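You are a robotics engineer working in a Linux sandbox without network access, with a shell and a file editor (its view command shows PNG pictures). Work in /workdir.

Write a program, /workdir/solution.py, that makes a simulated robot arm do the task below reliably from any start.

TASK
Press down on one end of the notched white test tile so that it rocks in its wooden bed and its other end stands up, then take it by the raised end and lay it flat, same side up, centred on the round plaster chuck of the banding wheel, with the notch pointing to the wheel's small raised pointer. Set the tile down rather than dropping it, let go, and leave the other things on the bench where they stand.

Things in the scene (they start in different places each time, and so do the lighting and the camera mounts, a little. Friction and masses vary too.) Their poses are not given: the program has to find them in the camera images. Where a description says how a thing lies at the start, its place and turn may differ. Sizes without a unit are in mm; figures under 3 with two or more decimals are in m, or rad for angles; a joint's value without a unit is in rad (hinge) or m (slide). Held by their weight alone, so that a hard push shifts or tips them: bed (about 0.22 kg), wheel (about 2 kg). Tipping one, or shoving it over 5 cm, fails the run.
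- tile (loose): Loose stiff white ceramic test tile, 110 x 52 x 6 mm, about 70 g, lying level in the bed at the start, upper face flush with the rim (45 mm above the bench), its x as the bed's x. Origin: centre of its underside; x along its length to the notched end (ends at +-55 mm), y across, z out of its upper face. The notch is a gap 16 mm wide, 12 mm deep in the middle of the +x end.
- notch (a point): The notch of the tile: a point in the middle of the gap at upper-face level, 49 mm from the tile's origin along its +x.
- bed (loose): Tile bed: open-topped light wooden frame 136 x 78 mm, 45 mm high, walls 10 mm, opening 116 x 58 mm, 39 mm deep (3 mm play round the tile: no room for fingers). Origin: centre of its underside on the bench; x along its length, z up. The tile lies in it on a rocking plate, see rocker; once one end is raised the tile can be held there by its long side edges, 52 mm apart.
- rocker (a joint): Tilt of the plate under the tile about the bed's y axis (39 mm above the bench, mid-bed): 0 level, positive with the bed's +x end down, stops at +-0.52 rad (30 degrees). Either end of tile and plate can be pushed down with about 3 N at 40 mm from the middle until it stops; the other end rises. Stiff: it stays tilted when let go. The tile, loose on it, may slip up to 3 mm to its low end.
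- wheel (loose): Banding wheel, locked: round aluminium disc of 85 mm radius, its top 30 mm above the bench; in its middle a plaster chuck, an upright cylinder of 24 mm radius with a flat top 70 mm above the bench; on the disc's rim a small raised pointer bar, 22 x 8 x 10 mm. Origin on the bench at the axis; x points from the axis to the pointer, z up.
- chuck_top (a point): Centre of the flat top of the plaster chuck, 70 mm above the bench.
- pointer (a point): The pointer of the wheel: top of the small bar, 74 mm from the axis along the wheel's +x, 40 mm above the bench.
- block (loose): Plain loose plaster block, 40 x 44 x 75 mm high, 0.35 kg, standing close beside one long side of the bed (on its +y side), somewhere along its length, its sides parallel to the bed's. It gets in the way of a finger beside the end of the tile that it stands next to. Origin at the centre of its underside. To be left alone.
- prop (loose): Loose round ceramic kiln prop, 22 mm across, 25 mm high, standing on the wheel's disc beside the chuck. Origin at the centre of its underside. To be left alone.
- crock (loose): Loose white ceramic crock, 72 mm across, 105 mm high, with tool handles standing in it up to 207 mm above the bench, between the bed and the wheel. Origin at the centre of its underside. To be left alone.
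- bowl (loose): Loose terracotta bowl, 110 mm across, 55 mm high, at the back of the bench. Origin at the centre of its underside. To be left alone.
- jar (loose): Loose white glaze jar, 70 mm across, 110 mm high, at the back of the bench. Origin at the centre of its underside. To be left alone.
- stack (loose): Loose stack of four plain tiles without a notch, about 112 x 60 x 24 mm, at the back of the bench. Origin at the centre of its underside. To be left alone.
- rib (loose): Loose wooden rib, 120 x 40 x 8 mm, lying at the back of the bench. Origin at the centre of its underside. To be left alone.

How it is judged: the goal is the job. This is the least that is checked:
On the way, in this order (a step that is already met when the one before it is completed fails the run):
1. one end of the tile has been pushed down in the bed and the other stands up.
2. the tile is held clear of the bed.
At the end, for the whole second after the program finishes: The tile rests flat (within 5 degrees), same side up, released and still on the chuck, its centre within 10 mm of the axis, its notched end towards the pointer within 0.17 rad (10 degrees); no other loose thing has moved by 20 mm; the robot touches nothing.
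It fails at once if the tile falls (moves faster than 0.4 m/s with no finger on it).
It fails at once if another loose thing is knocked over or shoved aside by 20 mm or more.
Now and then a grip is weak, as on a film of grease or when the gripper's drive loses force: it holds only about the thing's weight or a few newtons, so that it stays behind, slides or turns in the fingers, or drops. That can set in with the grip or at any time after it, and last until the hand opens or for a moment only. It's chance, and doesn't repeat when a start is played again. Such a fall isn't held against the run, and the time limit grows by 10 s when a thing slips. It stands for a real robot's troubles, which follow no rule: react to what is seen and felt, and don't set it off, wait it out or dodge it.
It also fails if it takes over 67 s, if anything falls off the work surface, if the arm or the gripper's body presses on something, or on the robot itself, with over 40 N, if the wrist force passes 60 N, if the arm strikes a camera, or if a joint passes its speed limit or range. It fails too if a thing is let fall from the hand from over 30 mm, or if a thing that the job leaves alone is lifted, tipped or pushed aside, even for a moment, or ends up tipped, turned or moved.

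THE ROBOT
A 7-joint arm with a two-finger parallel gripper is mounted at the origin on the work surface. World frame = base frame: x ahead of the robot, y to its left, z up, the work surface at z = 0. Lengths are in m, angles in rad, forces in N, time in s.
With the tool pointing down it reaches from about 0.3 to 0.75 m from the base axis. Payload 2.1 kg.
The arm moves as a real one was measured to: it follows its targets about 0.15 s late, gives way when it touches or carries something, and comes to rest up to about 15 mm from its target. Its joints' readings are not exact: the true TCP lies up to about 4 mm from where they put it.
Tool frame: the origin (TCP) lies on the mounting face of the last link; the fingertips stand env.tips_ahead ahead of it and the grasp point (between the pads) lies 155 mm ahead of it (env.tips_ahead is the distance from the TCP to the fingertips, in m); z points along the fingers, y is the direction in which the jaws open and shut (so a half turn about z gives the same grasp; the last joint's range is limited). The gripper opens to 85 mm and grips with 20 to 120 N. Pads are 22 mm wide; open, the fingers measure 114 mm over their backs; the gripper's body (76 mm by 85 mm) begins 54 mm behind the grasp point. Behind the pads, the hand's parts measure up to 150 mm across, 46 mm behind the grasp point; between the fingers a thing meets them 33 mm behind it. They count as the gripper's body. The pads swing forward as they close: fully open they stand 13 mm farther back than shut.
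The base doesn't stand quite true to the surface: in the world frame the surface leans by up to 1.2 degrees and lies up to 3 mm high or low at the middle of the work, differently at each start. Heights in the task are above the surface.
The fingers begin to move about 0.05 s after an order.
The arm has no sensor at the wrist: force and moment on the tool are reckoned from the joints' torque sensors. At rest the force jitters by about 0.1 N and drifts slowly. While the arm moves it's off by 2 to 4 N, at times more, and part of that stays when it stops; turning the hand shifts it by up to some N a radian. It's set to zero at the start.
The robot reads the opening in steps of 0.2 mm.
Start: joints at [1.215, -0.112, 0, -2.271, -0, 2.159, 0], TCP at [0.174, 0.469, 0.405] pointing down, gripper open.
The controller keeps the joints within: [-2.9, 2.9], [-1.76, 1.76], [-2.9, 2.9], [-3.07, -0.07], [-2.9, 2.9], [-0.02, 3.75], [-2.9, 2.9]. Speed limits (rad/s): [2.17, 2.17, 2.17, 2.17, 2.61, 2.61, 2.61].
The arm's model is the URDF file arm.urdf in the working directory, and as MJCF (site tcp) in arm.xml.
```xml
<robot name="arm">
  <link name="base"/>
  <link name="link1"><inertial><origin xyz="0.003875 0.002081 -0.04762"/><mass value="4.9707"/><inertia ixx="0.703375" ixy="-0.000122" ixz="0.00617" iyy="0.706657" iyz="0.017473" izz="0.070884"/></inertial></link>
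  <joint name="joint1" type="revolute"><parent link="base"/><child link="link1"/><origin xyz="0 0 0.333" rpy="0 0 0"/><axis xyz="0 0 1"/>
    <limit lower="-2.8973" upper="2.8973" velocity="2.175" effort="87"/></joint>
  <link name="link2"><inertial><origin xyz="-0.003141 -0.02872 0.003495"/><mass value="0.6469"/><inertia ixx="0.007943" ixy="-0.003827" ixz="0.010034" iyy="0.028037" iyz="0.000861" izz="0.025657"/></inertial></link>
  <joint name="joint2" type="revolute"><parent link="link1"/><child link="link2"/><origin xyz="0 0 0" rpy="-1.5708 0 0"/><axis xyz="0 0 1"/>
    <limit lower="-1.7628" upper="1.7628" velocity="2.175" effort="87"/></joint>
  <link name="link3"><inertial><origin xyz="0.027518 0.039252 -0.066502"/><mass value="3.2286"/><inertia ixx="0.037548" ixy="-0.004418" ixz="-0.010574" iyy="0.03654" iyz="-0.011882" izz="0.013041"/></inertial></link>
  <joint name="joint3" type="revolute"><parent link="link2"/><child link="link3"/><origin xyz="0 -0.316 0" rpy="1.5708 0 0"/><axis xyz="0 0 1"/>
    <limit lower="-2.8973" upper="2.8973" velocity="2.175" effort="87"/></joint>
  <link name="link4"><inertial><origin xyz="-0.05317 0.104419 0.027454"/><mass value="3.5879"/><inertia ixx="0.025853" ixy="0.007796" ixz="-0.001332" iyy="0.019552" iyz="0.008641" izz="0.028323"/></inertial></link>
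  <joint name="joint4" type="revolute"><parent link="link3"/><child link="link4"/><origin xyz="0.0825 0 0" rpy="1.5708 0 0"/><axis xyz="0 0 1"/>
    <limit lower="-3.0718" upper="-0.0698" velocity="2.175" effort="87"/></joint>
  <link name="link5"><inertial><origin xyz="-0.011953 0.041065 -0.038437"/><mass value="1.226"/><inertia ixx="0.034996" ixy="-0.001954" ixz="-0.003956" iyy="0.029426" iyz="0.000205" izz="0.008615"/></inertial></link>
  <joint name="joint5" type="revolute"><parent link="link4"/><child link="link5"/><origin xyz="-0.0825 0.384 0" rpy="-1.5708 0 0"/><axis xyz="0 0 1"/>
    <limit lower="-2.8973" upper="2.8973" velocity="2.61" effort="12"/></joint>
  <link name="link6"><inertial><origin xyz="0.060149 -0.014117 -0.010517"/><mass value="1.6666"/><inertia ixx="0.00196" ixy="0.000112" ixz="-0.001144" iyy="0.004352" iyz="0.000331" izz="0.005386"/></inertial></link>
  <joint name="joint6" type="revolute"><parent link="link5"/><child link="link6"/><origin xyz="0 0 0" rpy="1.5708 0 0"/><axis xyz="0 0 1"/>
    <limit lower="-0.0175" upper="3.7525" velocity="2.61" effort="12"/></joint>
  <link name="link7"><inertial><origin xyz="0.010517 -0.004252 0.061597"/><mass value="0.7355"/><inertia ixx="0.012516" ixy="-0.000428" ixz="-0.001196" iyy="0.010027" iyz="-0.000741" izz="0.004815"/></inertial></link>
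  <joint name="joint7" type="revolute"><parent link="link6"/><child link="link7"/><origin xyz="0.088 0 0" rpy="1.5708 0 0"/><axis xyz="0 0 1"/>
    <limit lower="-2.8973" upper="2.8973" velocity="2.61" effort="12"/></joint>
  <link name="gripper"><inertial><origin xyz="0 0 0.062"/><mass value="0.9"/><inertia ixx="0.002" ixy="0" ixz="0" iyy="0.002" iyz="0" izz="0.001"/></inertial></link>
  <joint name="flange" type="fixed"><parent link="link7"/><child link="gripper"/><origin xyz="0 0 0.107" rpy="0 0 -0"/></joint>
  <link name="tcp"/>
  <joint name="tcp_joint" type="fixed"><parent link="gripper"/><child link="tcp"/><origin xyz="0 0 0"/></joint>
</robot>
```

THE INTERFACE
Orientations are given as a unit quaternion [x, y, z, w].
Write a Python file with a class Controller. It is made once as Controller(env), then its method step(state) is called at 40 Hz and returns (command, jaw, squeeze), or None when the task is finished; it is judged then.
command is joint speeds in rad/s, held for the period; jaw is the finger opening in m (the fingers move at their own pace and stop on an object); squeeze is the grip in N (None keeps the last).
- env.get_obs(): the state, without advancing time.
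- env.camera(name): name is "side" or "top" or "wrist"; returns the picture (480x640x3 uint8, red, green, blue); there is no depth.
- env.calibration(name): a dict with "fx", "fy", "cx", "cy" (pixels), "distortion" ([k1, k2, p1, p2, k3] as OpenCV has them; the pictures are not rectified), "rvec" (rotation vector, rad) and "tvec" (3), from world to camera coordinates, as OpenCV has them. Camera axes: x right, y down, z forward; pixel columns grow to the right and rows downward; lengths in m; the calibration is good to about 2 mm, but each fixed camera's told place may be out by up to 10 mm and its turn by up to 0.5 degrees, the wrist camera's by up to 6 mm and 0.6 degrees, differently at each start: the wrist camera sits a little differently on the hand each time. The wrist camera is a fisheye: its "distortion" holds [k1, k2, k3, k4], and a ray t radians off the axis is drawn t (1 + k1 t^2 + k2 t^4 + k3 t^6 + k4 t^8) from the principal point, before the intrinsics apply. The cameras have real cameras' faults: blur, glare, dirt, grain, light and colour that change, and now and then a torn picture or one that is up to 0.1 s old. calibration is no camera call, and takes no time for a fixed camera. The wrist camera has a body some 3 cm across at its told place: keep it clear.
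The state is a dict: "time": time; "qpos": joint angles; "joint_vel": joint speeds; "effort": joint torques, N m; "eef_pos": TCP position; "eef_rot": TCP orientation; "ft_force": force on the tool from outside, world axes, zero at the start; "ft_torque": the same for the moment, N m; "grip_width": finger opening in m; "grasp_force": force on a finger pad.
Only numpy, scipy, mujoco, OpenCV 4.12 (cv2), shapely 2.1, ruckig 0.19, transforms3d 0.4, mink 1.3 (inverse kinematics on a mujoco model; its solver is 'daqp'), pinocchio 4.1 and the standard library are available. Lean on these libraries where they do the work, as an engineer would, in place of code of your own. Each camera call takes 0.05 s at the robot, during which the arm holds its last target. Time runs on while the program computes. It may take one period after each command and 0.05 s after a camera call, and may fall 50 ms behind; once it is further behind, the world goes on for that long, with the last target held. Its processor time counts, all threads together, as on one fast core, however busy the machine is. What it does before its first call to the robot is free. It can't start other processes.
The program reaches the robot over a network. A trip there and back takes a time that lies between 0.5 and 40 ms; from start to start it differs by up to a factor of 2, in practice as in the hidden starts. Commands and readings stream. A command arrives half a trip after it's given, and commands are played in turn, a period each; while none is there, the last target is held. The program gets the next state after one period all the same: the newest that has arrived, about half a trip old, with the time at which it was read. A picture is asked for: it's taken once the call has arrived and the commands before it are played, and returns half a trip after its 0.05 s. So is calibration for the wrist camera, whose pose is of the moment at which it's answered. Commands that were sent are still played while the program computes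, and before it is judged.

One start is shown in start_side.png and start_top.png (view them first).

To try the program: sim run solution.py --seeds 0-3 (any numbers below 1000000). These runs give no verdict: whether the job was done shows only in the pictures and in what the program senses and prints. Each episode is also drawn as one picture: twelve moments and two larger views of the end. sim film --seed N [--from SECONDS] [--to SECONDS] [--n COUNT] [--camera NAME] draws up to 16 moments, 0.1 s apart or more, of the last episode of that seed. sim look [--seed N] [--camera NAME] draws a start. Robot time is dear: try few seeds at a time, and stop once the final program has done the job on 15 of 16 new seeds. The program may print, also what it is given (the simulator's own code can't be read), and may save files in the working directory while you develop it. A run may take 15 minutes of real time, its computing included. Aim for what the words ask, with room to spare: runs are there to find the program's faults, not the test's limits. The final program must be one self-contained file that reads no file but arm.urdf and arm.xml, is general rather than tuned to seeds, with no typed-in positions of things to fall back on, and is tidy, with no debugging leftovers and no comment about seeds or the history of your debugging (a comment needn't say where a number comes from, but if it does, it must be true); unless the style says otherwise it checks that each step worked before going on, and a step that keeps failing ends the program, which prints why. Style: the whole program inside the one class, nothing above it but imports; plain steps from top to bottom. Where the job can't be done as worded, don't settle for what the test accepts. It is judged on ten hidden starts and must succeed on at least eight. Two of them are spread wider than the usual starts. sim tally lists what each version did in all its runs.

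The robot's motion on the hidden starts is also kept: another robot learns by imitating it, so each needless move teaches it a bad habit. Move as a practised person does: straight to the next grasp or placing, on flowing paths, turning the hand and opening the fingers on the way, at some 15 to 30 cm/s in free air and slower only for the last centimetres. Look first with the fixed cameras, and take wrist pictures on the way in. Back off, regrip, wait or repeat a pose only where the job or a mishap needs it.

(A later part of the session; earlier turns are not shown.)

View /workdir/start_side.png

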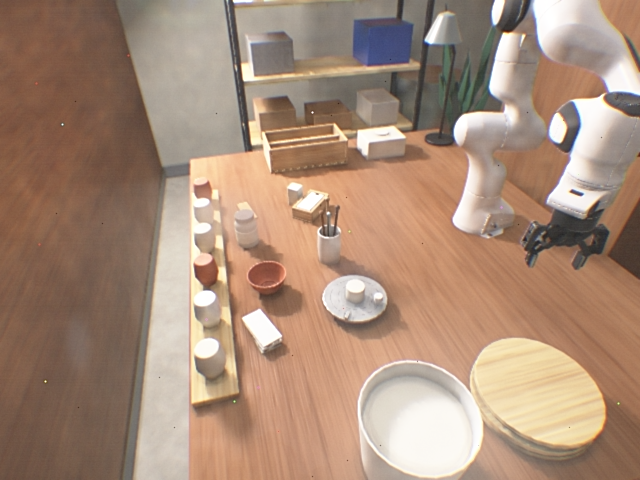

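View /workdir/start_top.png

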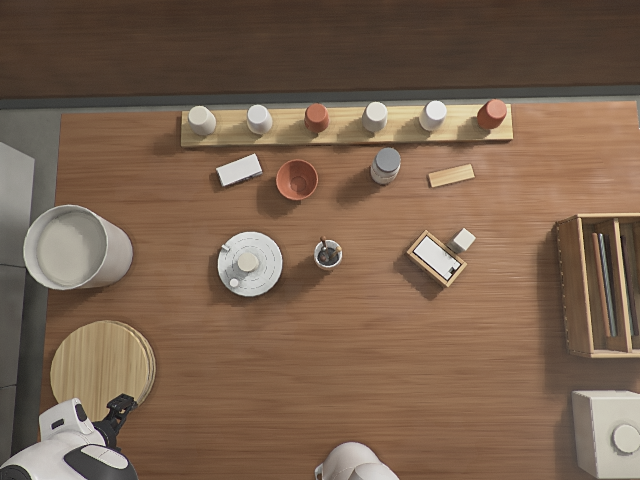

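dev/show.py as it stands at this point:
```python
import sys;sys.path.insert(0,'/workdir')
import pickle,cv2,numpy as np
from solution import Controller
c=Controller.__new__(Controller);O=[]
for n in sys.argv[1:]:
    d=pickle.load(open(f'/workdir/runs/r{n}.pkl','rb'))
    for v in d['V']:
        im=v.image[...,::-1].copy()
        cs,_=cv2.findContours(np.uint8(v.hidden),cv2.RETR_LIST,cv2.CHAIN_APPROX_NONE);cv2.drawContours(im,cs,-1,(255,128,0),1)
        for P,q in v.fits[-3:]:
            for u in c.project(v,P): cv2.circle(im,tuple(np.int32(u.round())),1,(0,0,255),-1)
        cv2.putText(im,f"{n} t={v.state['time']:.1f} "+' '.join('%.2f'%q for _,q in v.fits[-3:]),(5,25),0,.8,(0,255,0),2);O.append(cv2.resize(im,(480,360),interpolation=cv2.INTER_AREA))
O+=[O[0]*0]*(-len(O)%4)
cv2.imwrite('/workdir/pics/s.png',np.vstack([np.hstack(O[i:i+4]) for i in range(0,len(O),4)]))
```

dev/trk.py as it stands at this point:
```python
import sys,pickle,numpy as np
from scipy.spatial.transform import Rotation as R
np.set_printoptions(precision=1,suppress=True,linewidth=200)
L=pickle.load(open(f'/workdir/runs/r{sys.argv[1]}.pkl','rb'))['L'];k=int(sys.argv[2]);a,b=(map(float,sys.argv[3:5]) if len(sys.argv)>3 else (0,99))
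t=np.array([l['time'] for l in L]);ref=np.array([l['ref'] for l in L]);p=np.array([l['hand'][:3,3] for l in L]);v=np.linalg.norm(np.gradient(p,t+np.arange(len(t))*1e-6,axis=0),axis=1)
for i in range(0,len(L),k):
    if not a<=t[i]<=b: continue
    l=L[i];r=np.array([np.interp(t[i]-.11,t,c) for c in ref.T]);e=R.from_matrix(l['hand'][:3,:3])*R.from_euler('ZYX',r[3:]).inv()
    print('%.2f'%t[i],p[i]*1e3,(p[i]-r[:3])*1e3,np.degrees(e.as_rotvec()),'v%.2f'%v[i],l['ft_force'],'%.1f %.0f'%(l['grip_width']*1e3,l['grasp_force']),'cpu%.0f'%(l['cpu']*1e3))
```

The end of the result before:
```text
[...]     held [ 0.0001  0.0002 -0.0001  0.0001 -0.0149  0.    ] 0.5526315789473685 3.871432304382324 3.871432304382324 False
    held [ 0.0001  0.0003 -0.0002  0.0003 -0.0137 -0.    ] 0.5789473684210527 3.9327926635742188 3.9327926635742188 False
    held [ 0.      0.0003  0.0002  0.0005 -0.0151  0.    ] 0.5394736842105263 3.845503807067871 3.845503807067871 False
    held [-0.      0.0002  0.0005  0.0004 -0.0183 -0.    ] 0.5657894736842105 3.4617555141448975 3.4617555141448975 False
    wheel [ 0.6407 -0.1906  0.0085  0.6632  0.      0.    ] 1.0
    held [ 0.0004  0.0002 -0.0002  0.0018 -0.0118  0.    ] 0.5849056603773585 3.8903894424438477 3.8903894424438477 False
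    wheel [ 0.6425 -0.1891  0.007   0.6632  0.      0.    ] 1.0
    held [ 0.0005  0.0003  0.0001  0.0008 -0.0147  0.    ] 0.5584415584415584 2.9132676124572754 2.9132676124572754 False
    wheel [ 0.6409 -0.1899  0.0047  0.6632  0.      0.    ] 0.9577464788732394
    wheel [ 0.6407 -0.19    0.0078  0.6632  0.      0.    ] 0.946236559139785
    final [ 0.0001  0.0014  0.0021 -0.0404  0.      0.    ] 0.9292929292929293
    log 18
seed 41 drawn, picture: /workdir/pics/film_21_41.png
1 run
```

```bash
cd /workdir && python dev/show.py 17 18; python dev/trk.py 17 4 5.5 16; sim tally | tail -4
```

View /workdir/pics/s.png

View /workdir/pics/film_20_26.png

```text
5.57 [476.3 303.4  60.8] [-0.3  0.5  0.4] [-0.1  0.1 -0.1] v0.04 [ 0.2  1.6 -0.7] 67.1 0 cpu0
5.67 [476.  303.2  57.2] [-0.6  0.6  0.9] [-0.1  0.1 -0.1] v0.04 [ 0.1  2.2 -0.3] 67.1 0 cpu1
5.77 [476.  303.2  53.8] [-0.5  0.7  0.6] [-0.1  0.1 -0.1] v0.03 [ 0.4  1.7 -0.2] 67.1 0 cpu2
5.87 [476.  303.   52.4] [-0.5  0.6  0.1] [-0.1  0.1 -0.2] v0.00 [ 0.1  1.2 -0.5] 67.1 0 cpu0
5.97 [476.  302.8  52.4] [-0.4  0.5  0.1] [-0.1  0.1 -0.2] v0.00 [ 0.4  1.3 -0. ] 56.5 0 cpu0
6.07 [476.3 303.   52.9] [-0.2  0.6  0.6] [-0.   0.  -0.2] v0.00 [0.5 1.7 0.1] 50.3 47 cpu0
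6.17 [476.3 303.   52.9] [-0.2  0.6  0.4] [-0.   0.  -0.2] v0.00 [ 0.1  1.9 -0. ] 50.3 47 cpu0
6.27 [476.6 303.1  53.6] [ 0.2  0.7 -1.4] [-0.  -0.  -0.2] v0.03 [ 0.2  1.2 -1.1] 51.3 16 cpu0
6.37 [477.7 303.3  58.9] [ 1.2  1.  -3.4] [ 0.1 -0.2 -0.2] v0.08 [ 0.6  0.8 -1.8] 50.6 33 cpu1
6.47 [477.8 303.2  67.9] [ 1.3  0.9 -2. ] [ 0.1 -0.2 -0.2] v0.08 [ 0.4  1.2 -1.4] 51.9 2 cpu2
6.57 [477.8 303.1  72.8] [1.3 0.8 0.1] [ 0.1 -0.3 -0.2] v0.01 [ 0.4  1.2 -0.4] 51.9 2 cpu0
6.67 [477.4 302.8  72.4] [ 1.   0.5 -0.3] [ 0.1 -0.2 -0.2] v0.01 [ 0.2  1.1 -1.6] 51.9 2 cpu0
6.77 [477.4 302.7  72.4] [ 1.   0.3 -0.3] [ 0.1 -0.2 -0.2] v0.00 [ 0.9  1.4 -1.6] 51.9 2 cpu0
6.87 [477.3 302.5  72. ] [0.9 0.1 0.7] [ 0.  -0.2 -0.2] v0.02 [ 0.6  1.6 -0.5] 51.9 2 cpu0
6.97 [476.1 301.7  67.9] [-0.3 -0.8  1.4] [-0.1  0.1 -0.2] v0.06 [ 0.5  0.8 -0.7] 51.9 2 cpu0
7.07 [475.4 301.2  61.1] [-0.8 -1.4  0.5] [-0.2  0.2 -0.2] v0.07 [ 0.7 -0.2 -1.1] 51.9 2 cpu0
7.17 [475.5 301.7  55. ] [-0.7 -1.1 -0.1] [-0.1  0.1 -0.1] v0.05 [ 1.1  0.4 -0.5] 51.9 2 cpu0
7.27 [475.7 302.4  52.9] [-0.5 -0.5  0.2] [-0.1  0.   0. ] v0.00 [ 0.2  0.  -0.4] 51.9 2 cpu1
7.37 [475.7 302.4  52.9] [-0.4 -0.5  0.4] [-0.1  0.   0. ] v0.00 [ 0.7 -0.3 -0.8] 55.4 0 cpu2
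7.47 [475.7 302.3  52.9] [-0.4 -0.5  0.4] [-0.1  0.   0. ] v0.00 [ 0.8 -0.2 -0.6] 66.7 0 cpu0
7.57 [475.8 302.3  53. ] [-0.4 -0.6  0. ] [-0.1  0.  -0. ] v0.00 [ 0.7 -0.1 -0.4] 67.1 0 cpu2
7.67 [476.5 302.8  54.9] [ 0.4 -0.1 -1.9] [ 0.  -0.1 -0. ] v0.05 [ 1.   0.4 -2.2] 67.1 0 cpu0
7.77 [477.3 303.2  64.5] [ 1.2  0.3 -3.5] [ 0.1 -0.3 -0. ] v0.15 [ 0.1  1.3 -2.4] 67.1 0 cpu0
7.87 [477.2 303.1  83.7] [ 1.1  0.2 -2.6] [ 0.1 -0.3 -0. ] v0.23 [ 0.5  1.7 -1.8] 67.1 0 cpu2
7.97 [477.1 302.9 107. ] [0.9 0.  1.8] [ 0.1 -0.3 -0. ] v0.21 [ 2.1  1.2 -1.3] 67.1 0 cpu1
8.07 [476.5 302.5 121.9] [ 0.4 -0.4  4.6] [ 0.1 -0.3 -0. ] v0.09 [ 1.3  0.7 -0.2] 67.1 0 cpu0
8.17 [475.9 302.1 125.2] [-0.2 -0.8  3.2] [ 0.1 -0.3 -0. ] v0.01 [ 1.4  0.6 -1.5] 67.1 0 cpu0
8.27 [475.5 301.8 123.9] [-0.6 -1.   1.4] [-0.  -0.2 -0. ] v0.01 [ 1.   0.6 -1.8] 67.1 0 cpu0
8.37 [475.4 301.8 123.6] [-0.8 -1.1  1. ] [-0.  -0.1 -0. ] v0.00 [ 0.8  0.5 -1.5] 67.6 0 cpu0
8.47 [475.3 301.9 123.6] [-0.8 -1.   0.7] [-0.  -0.1 -0. ] v0.00 [ 0.7  0.7 -1.6] 80.5 0 cpu0
8.57 [475.6 302.2 124.9] [-0.5 -0.7 -1.9] [-0.  -0.2  0. ] v0.04 [ 0.7  0.2 -3.2] 85.0 0 cpu0
8.67 [476.4 302.8 134.1] [ 0.2 -0.2 -3.5] [-0.  -0.1  0. ] v0.14 [ 0.1  0.3 -3.1] 85.0 0 cpu0
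8.77 [477.2 304.1 149.8] [ 0.9  0.1 -0.6] [-0.1 -0.1  0.1] v0.15 [0.2 0.7 0.3] 85.0 0 cpu0
8.87 [477.3 306.8 159.6] [0.7 0.9 2.8] [-0.1 -0.2  0.3] v0.05 [0.2 0.8 0.5] 85.0 0 cpu0
8.97 [476.3 307.6 158.3] [-0.4  0.9  2.7] [-0.2  0.   0.4] v0.05 [-0.2  0.9 -0.1] 85.0 0 cpu0
9.07 [475.9 306.3 151.4] [-0.8 -0.5  0.2] [-0.3  0.3  0.3] v0.06 [-0.   0.5 -1.3] 85.0 0 cpu0
9.17 [476.1 305.6 148.4] [-0.6 -1.2 -1.7] [-0.4  0.3  0.2] v0.00 [-0.2  0.2 -1.8] 85.0 0 cpu1
9.27 [476.2 305.7 148.5] [-0.5 -1.1 -1.5] [-0.4  0.3  0.2] v0.00 [-0.2  0.4 -0.9] 85.0 0 cpu0
9.37 [476.2 305.7 148.5] [-0.5 -1.1 -1.5] [-0.4  0.3  0.2] v0.00 [-0.2  0.3 -0.8] 85.0 0 cpu2
9.83 [476.1 305.8 148.5] [-0.6 -1.  -1.6] [-0.3  0.3  0.2] v0.00 [ 0.3  0.5 -0.8] 85.0 0 cpu2
9.93 [476.1 305.9 148.8] [-0.6 -0.9 -1.6] [-0.3  0.3  0.1] v0.01 [ 0.2  0.6 -1.6] 85.0 0 cpu2
10.03 [477.2 306.7 152.8] [ 0.5 -0.  -1.5] [-0.1  0.   0.1] v0.08 [ 0.8  0.4 -2.2] 85.0 0 cpu0
10.13 [478.8 307.8 164.8] [ 2.1  1.1 -0.7] [ 0.3 -0.5  0.1] v0.16 [-0.9  0.1 -2.5] 85.0 0 cpu0
10.23 [478.7 307.9 185.3] [1.9 1.1 0.6] [ 0.4 -0.7  0.1] v0.24 [ 0.4  0.5 -2.2] 85.0 0 cpu0
10.33 [477.9 307.5 212.7] [1.2 0.8 2.4] [ 0.4 -0.6  0.1] v0.29 [ 0.5  0.8 -1.7] 85.0 0 cpu2
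10.43 [477.2 307.2 241.4] [0.5 0.4 4.6] [ 0.4 -0.5  0.1] v0.26 [ 0.3  2.1 -0.2] 85.0 0 cpu0
10.53 [476.7 307.  262.8] [-0.   0.2  5. ] [ 0.4 -0.4  0.1] v0.16 [-0.2  2.   0. ] 85.0 0 cpu0
10.63 [476.6 307.  273.6] [-0.1  0.2  2.6] [ 0.3 -0.3  0.1] v0.06 [1.3 2.1 0.7] 85.0 0 cpu0
10.73 [476.7 307.1 276.3] [0.  0.3 0.1] [ 0.2 -0.2  0.1] v0.00 [ 1.4  2.6 -0.2] 85.0 0 cpu0
10.83 [476.2 306.8 274.4] [-0.5  0.   0.3] [ 0.1 -0.   0.1] v0.04 [ 0.8  2.2 -0.1] 85.0 0 cpu0
10.93 [475.6 306.6 269.9] [-1.1 -0.2 -0.7] [0.  0.2 0.1] v0.03 [ 0.4  1.8 -1.4] 85.0 0 cpu0
11.03 [475.5 306.6 269.2] [-1.2 -0.2 -0.8] [-0.   0.2  0.1] v0.00 [ 0.3  2.4 -0.1] 85.0 0 cpu0
11.13 [475.5 306.7 269.2] [-1.2 -0.1 -0.8] [-0.   0.2  0.1] v0.00 [ 0.7  2.2 -0.2] 85.0 0 cpu0
11.30 [475.4 306.8 269.2] [-1.3  0.  -0.8] [-0.   0.2  0.1] v0.00 [ 0.8  2.3 -0.5] 85.0 0 cpu676
11.98 [475.4 306.8 269.2] [-1.4  0.1 -0.7] [0.  0.2 0.2] v0.00 [ 0.7  1.8 -0.6] 81.6 0 cpu2
12.08 [475.7 306.8 269.5] [-1.6  0.2 -0.2] [0.1 0.2 0.3] v0.01 [ 0.5  2.  -1.2] 68.3 0 cpu0
12.18 [477.8 306.9 269.9] [-1.7  0.9  1.8] [0.5 0.2 0.3] v0.04 [ 0.3  2.3 -0.7] 67.1 0 cpu0
12.28 [483.4 306.  267.8] [-1.5  1.7  3.3] [0.7 0.2 0.4] v0.09 [ 0.6  1.6 -0.6] 67.1 0 cpu0
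12.38 [493.2 304.5 261.5] [-0.5  2.8  2.8] [ 0.8 -0.1  0.4] v0.14 [-0.   2.1 -1.4] 67.1 0 cpu2
12.48 [505.1 302.1 252.3] [0.3 3.7 1.1] [ 0.8 -0.2  0.2] v0.16 [-0.5  1.  -1.7] 67.1 0 cpu0
12.58 [517.5 298.5 243. ] [ 1.   3.5 -0.3] [ 0.6 -0.2  0. ] v0.16 [-0.2 -0.3  0.2] 67.1 0 cpu0
12.68 [530.  293.5 235.1] [ 1.8  2.1 -0.4] [ 0.5 -0.1 -0.2] v0.15 [0.2 1.1 0.5] 67.1 0 cpu1
12.78 [542.1 288.2 228. ] [2.2 0.3 0.3] [ 0.4 -0.  -0.3] v0.15 [-1.   0.7  0.2] 67.1 0 cpu0
12.88 [553.6 283.7 221. ] [ 2.1 -0.7  1.2] [ 0.4  0.  -0.4] v0.14 [-1.  -1.4 -1.5] 67.1 0 cpu0
12.98 [565.2 279.6 213.8] [ 1.9 -1.4  1.8] [ 0.2  0.  -0.3] v0.14 [-0.5 -0.1 -1.4] 67.1 0 cpu0
13.08 [576.4 276.1 205.9] [ 1.4 -1.4  1.8] [ 0.1  0.  -0.3] v0.14 [0.2 0.2 0.7] 67.1 0 cpu0
13.18 [582.6 270.  193.1] [-3.5 -4.2 -3.6] [-0.3  1.  -0.5] v0.20 [0.6 1.5 2.5] 67.1 0 cpu0
13.28 [581.7 261.4 170.1] [-14.2  -9.9 -20. ] [-1.3  3.2 -0.4] v0.29 [-0.3  0.   1. ] 67.1 0 cpu0
13.38 [576.5 253.1 141.4] [-27.3 -15.8 -43.3] [-2.7  5.9 -0.2] v0.31 [ 0.5 -0.3  1. ] 67.1 0 cpu0
13.48 [568.7 246.7 113.9] [-40.4 -20.6 -67.3] [-4.1  8.8  0. ] v0.28 [ 0.6 -0.2 -1.1] 67.1 0 cpu0
13.58 [555.7 240.3  87.7] [-57.  -25.9 -91.1] [-5.7 12.3  0.5] v0.30 [-1.6  1.  -4.3] 67.1 0 cpu0
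13.68 [553.4 237.6  72.3] [ -62.8  -27.6 -104.2] [-6.2 13.1  1.7] v0.10 [ -3.7  -1.1 -14.1] 67.1 0 cpu0
13.78 [566.  239.2  97. ] [-53.7 -25.  -77.1] [-4.9 10.2  3. ] v0.40 [ 1.   2.1 -2.9] 67.1 0 cpu1
13.88 [576.7 240.5 136. ] [-46.5 -22.6 -35.8] [-3.1  7.   4.2] v0.35 [-0.8 -0.3  3.3] 67.1 0 cpu0
13.98 [583.6 241.1 158.4] [-42.7 -21.1 -11.3] [-2.   4.6  4.3] v0.15 [-2.3 -0.5  2.4] 67.1 0 cpu0
14.08 [604.1 245.6 160.2] [-22.2 -16.6  -9.6] [-1.1  0.   2.1] v0.18 [ 2.7  0.6 -1.5] 77.2 0 cpu0
14.18 [611.  245.3 168.8] [-15.4 -16.9  -3.2] [-0.5 -1.8  0.9] v0.12 [ 1.9  0.6 -1. ] 85.0 0 cpu0
14.28 [608.7 244.7 180.3] [-18.3 -17.4   3.9] [ 0.  -1.9  0.3] v0.10 [ 0.1  1.3 -1.1] 85.0 0 cpu1
14.38 [607.8 245.8 186.7] [-23.4 -16.1   5. ] [ 0.3 -1.8 -0.1] v0.03 [ 0.   1.5 -1.7] 85.0 0 cpu0
14.48 [600.1 243.2 187.8] [-34.2 -18.6   3.4] [-0.1 -0.5 -0.3] v0.10 [-2.4 -0.7 -1.5] 85.0 0 cpu0
14.58 [587.8 239.  186.2] [-49.7 -22.7  -0.8] [-1.1  2.2 -0.4] v0.15 [-2.7 -0.6 -1.9] 85.0 0 cpu1
14.68 [579.5 235.4 185.8] [-61.6 -26.2  -3.9] [-1.9  4.3 -0.4] v0.07 [ 0.8 -0.7 -2.6] 85.0 0 cpu2
14.78 [578.  234.4 193.7] [-67.3 -27.    0.9] [-2.2  5.1 -0.3] v0.11 [ 1.  -0.2 -3.8] 85.0 0 cpu0
14.88 [580.  234.6 204.4] [-69.9 -26.6   8.4] [-2.   4.6 -0.2] v0.11 [ 1.2 -0.3  0.3] 85.0 0 cpu0
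14.98 [575.1 232.1 212.2] [-79.7 -28.9  12.6] [-2.2  5.4 -0.1] v0.04 [-0.4 -1.4 -0.2] 85.0 0 cpu0
15.08 [573.8 230.7 212. ] [-86.3 -30.    8.8] [-2.1  5.2 -0. ] v0.08 [ 0.1 -1.7 -1.7] 85.0 0 cpu0
15.18 [572.8 229.5 215.9] [-92.7 -31.    8.9] [-1.9  5.   0.1] v0.12 [-0.5 -0.9 -4.1] 85.0 0 cpu0
15.28 [575.1 229.5 233.8] [-95.9 -30.8  22.9] [-1.4  3.7  0.2] v0.20 [-0.8  0.4  0.2] 85.0 0 cpu0
15.38 [570.9 226.8 247.7] [-105.7  -33.2   33. ] [-1.4  4.   0.3] v0.10 [-1.2  1.3  1.3] 85.0 0 cpu0
15.48 [569.3 224.6 247. ] [-112.9  -35.2   28.4] [-1.5  4.6  0.3] v0.09 [0.7 2.9 1.5] 85.0 0 cpu2
15.58 [563.3 219.7 235.8] [-124.5  -39.9   13.3] [-2.1  6.3  0.2] v0.13 [-2.4  1.2 -3. ] 85.0 0 cpu0
15.68 [559.4 216.1 228.5] [-133.9  -43.2    2. ] [-2.6  7.7  0.2] v0.05 [-1.9  0.8 -1.7] 85.0 0 cpu0
15.78 [558.8 214.8 229.8] [-140.1  -44.3   -0.5] [-2.8  8.6  0.2] v0.05 [-1.1  0.7 -1.7] 85.0 0 cpu0
15.88 [560.1 215.3 235.7] [-144.4  -43.5    1.5] [-2.9  9.1  0.4] v0.05 [-1.  -0.1 -0.6] 85.0 0 cpu0
15.98 [561.6 215.7 239.2] [-148.4  -42.9    1.1] [-2.8  8.9  0.5] v0.04 [-0.6  1.8 -1.4] 85.0 0 cpu0
version 8, dev/d.py: 3 runs, on seeds 30,39,63; peak wrist force 20 N, highest fall 0 mm, largest shift of a thing to be left alone 0 mm
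version 9, dev/d.py: 1 runs, on seeds 39; peak wrist force 13 N, highest fall 0 mm, largest shift of a thing to be left alone 0 mm
version 10, dev/d.py: 2 runs, on seeds 26,41; peak wrist force 15 N, highest fall 36 mm, largest shift of a thing to be left alone 0 mm
The program as it stands hasn't run.
```

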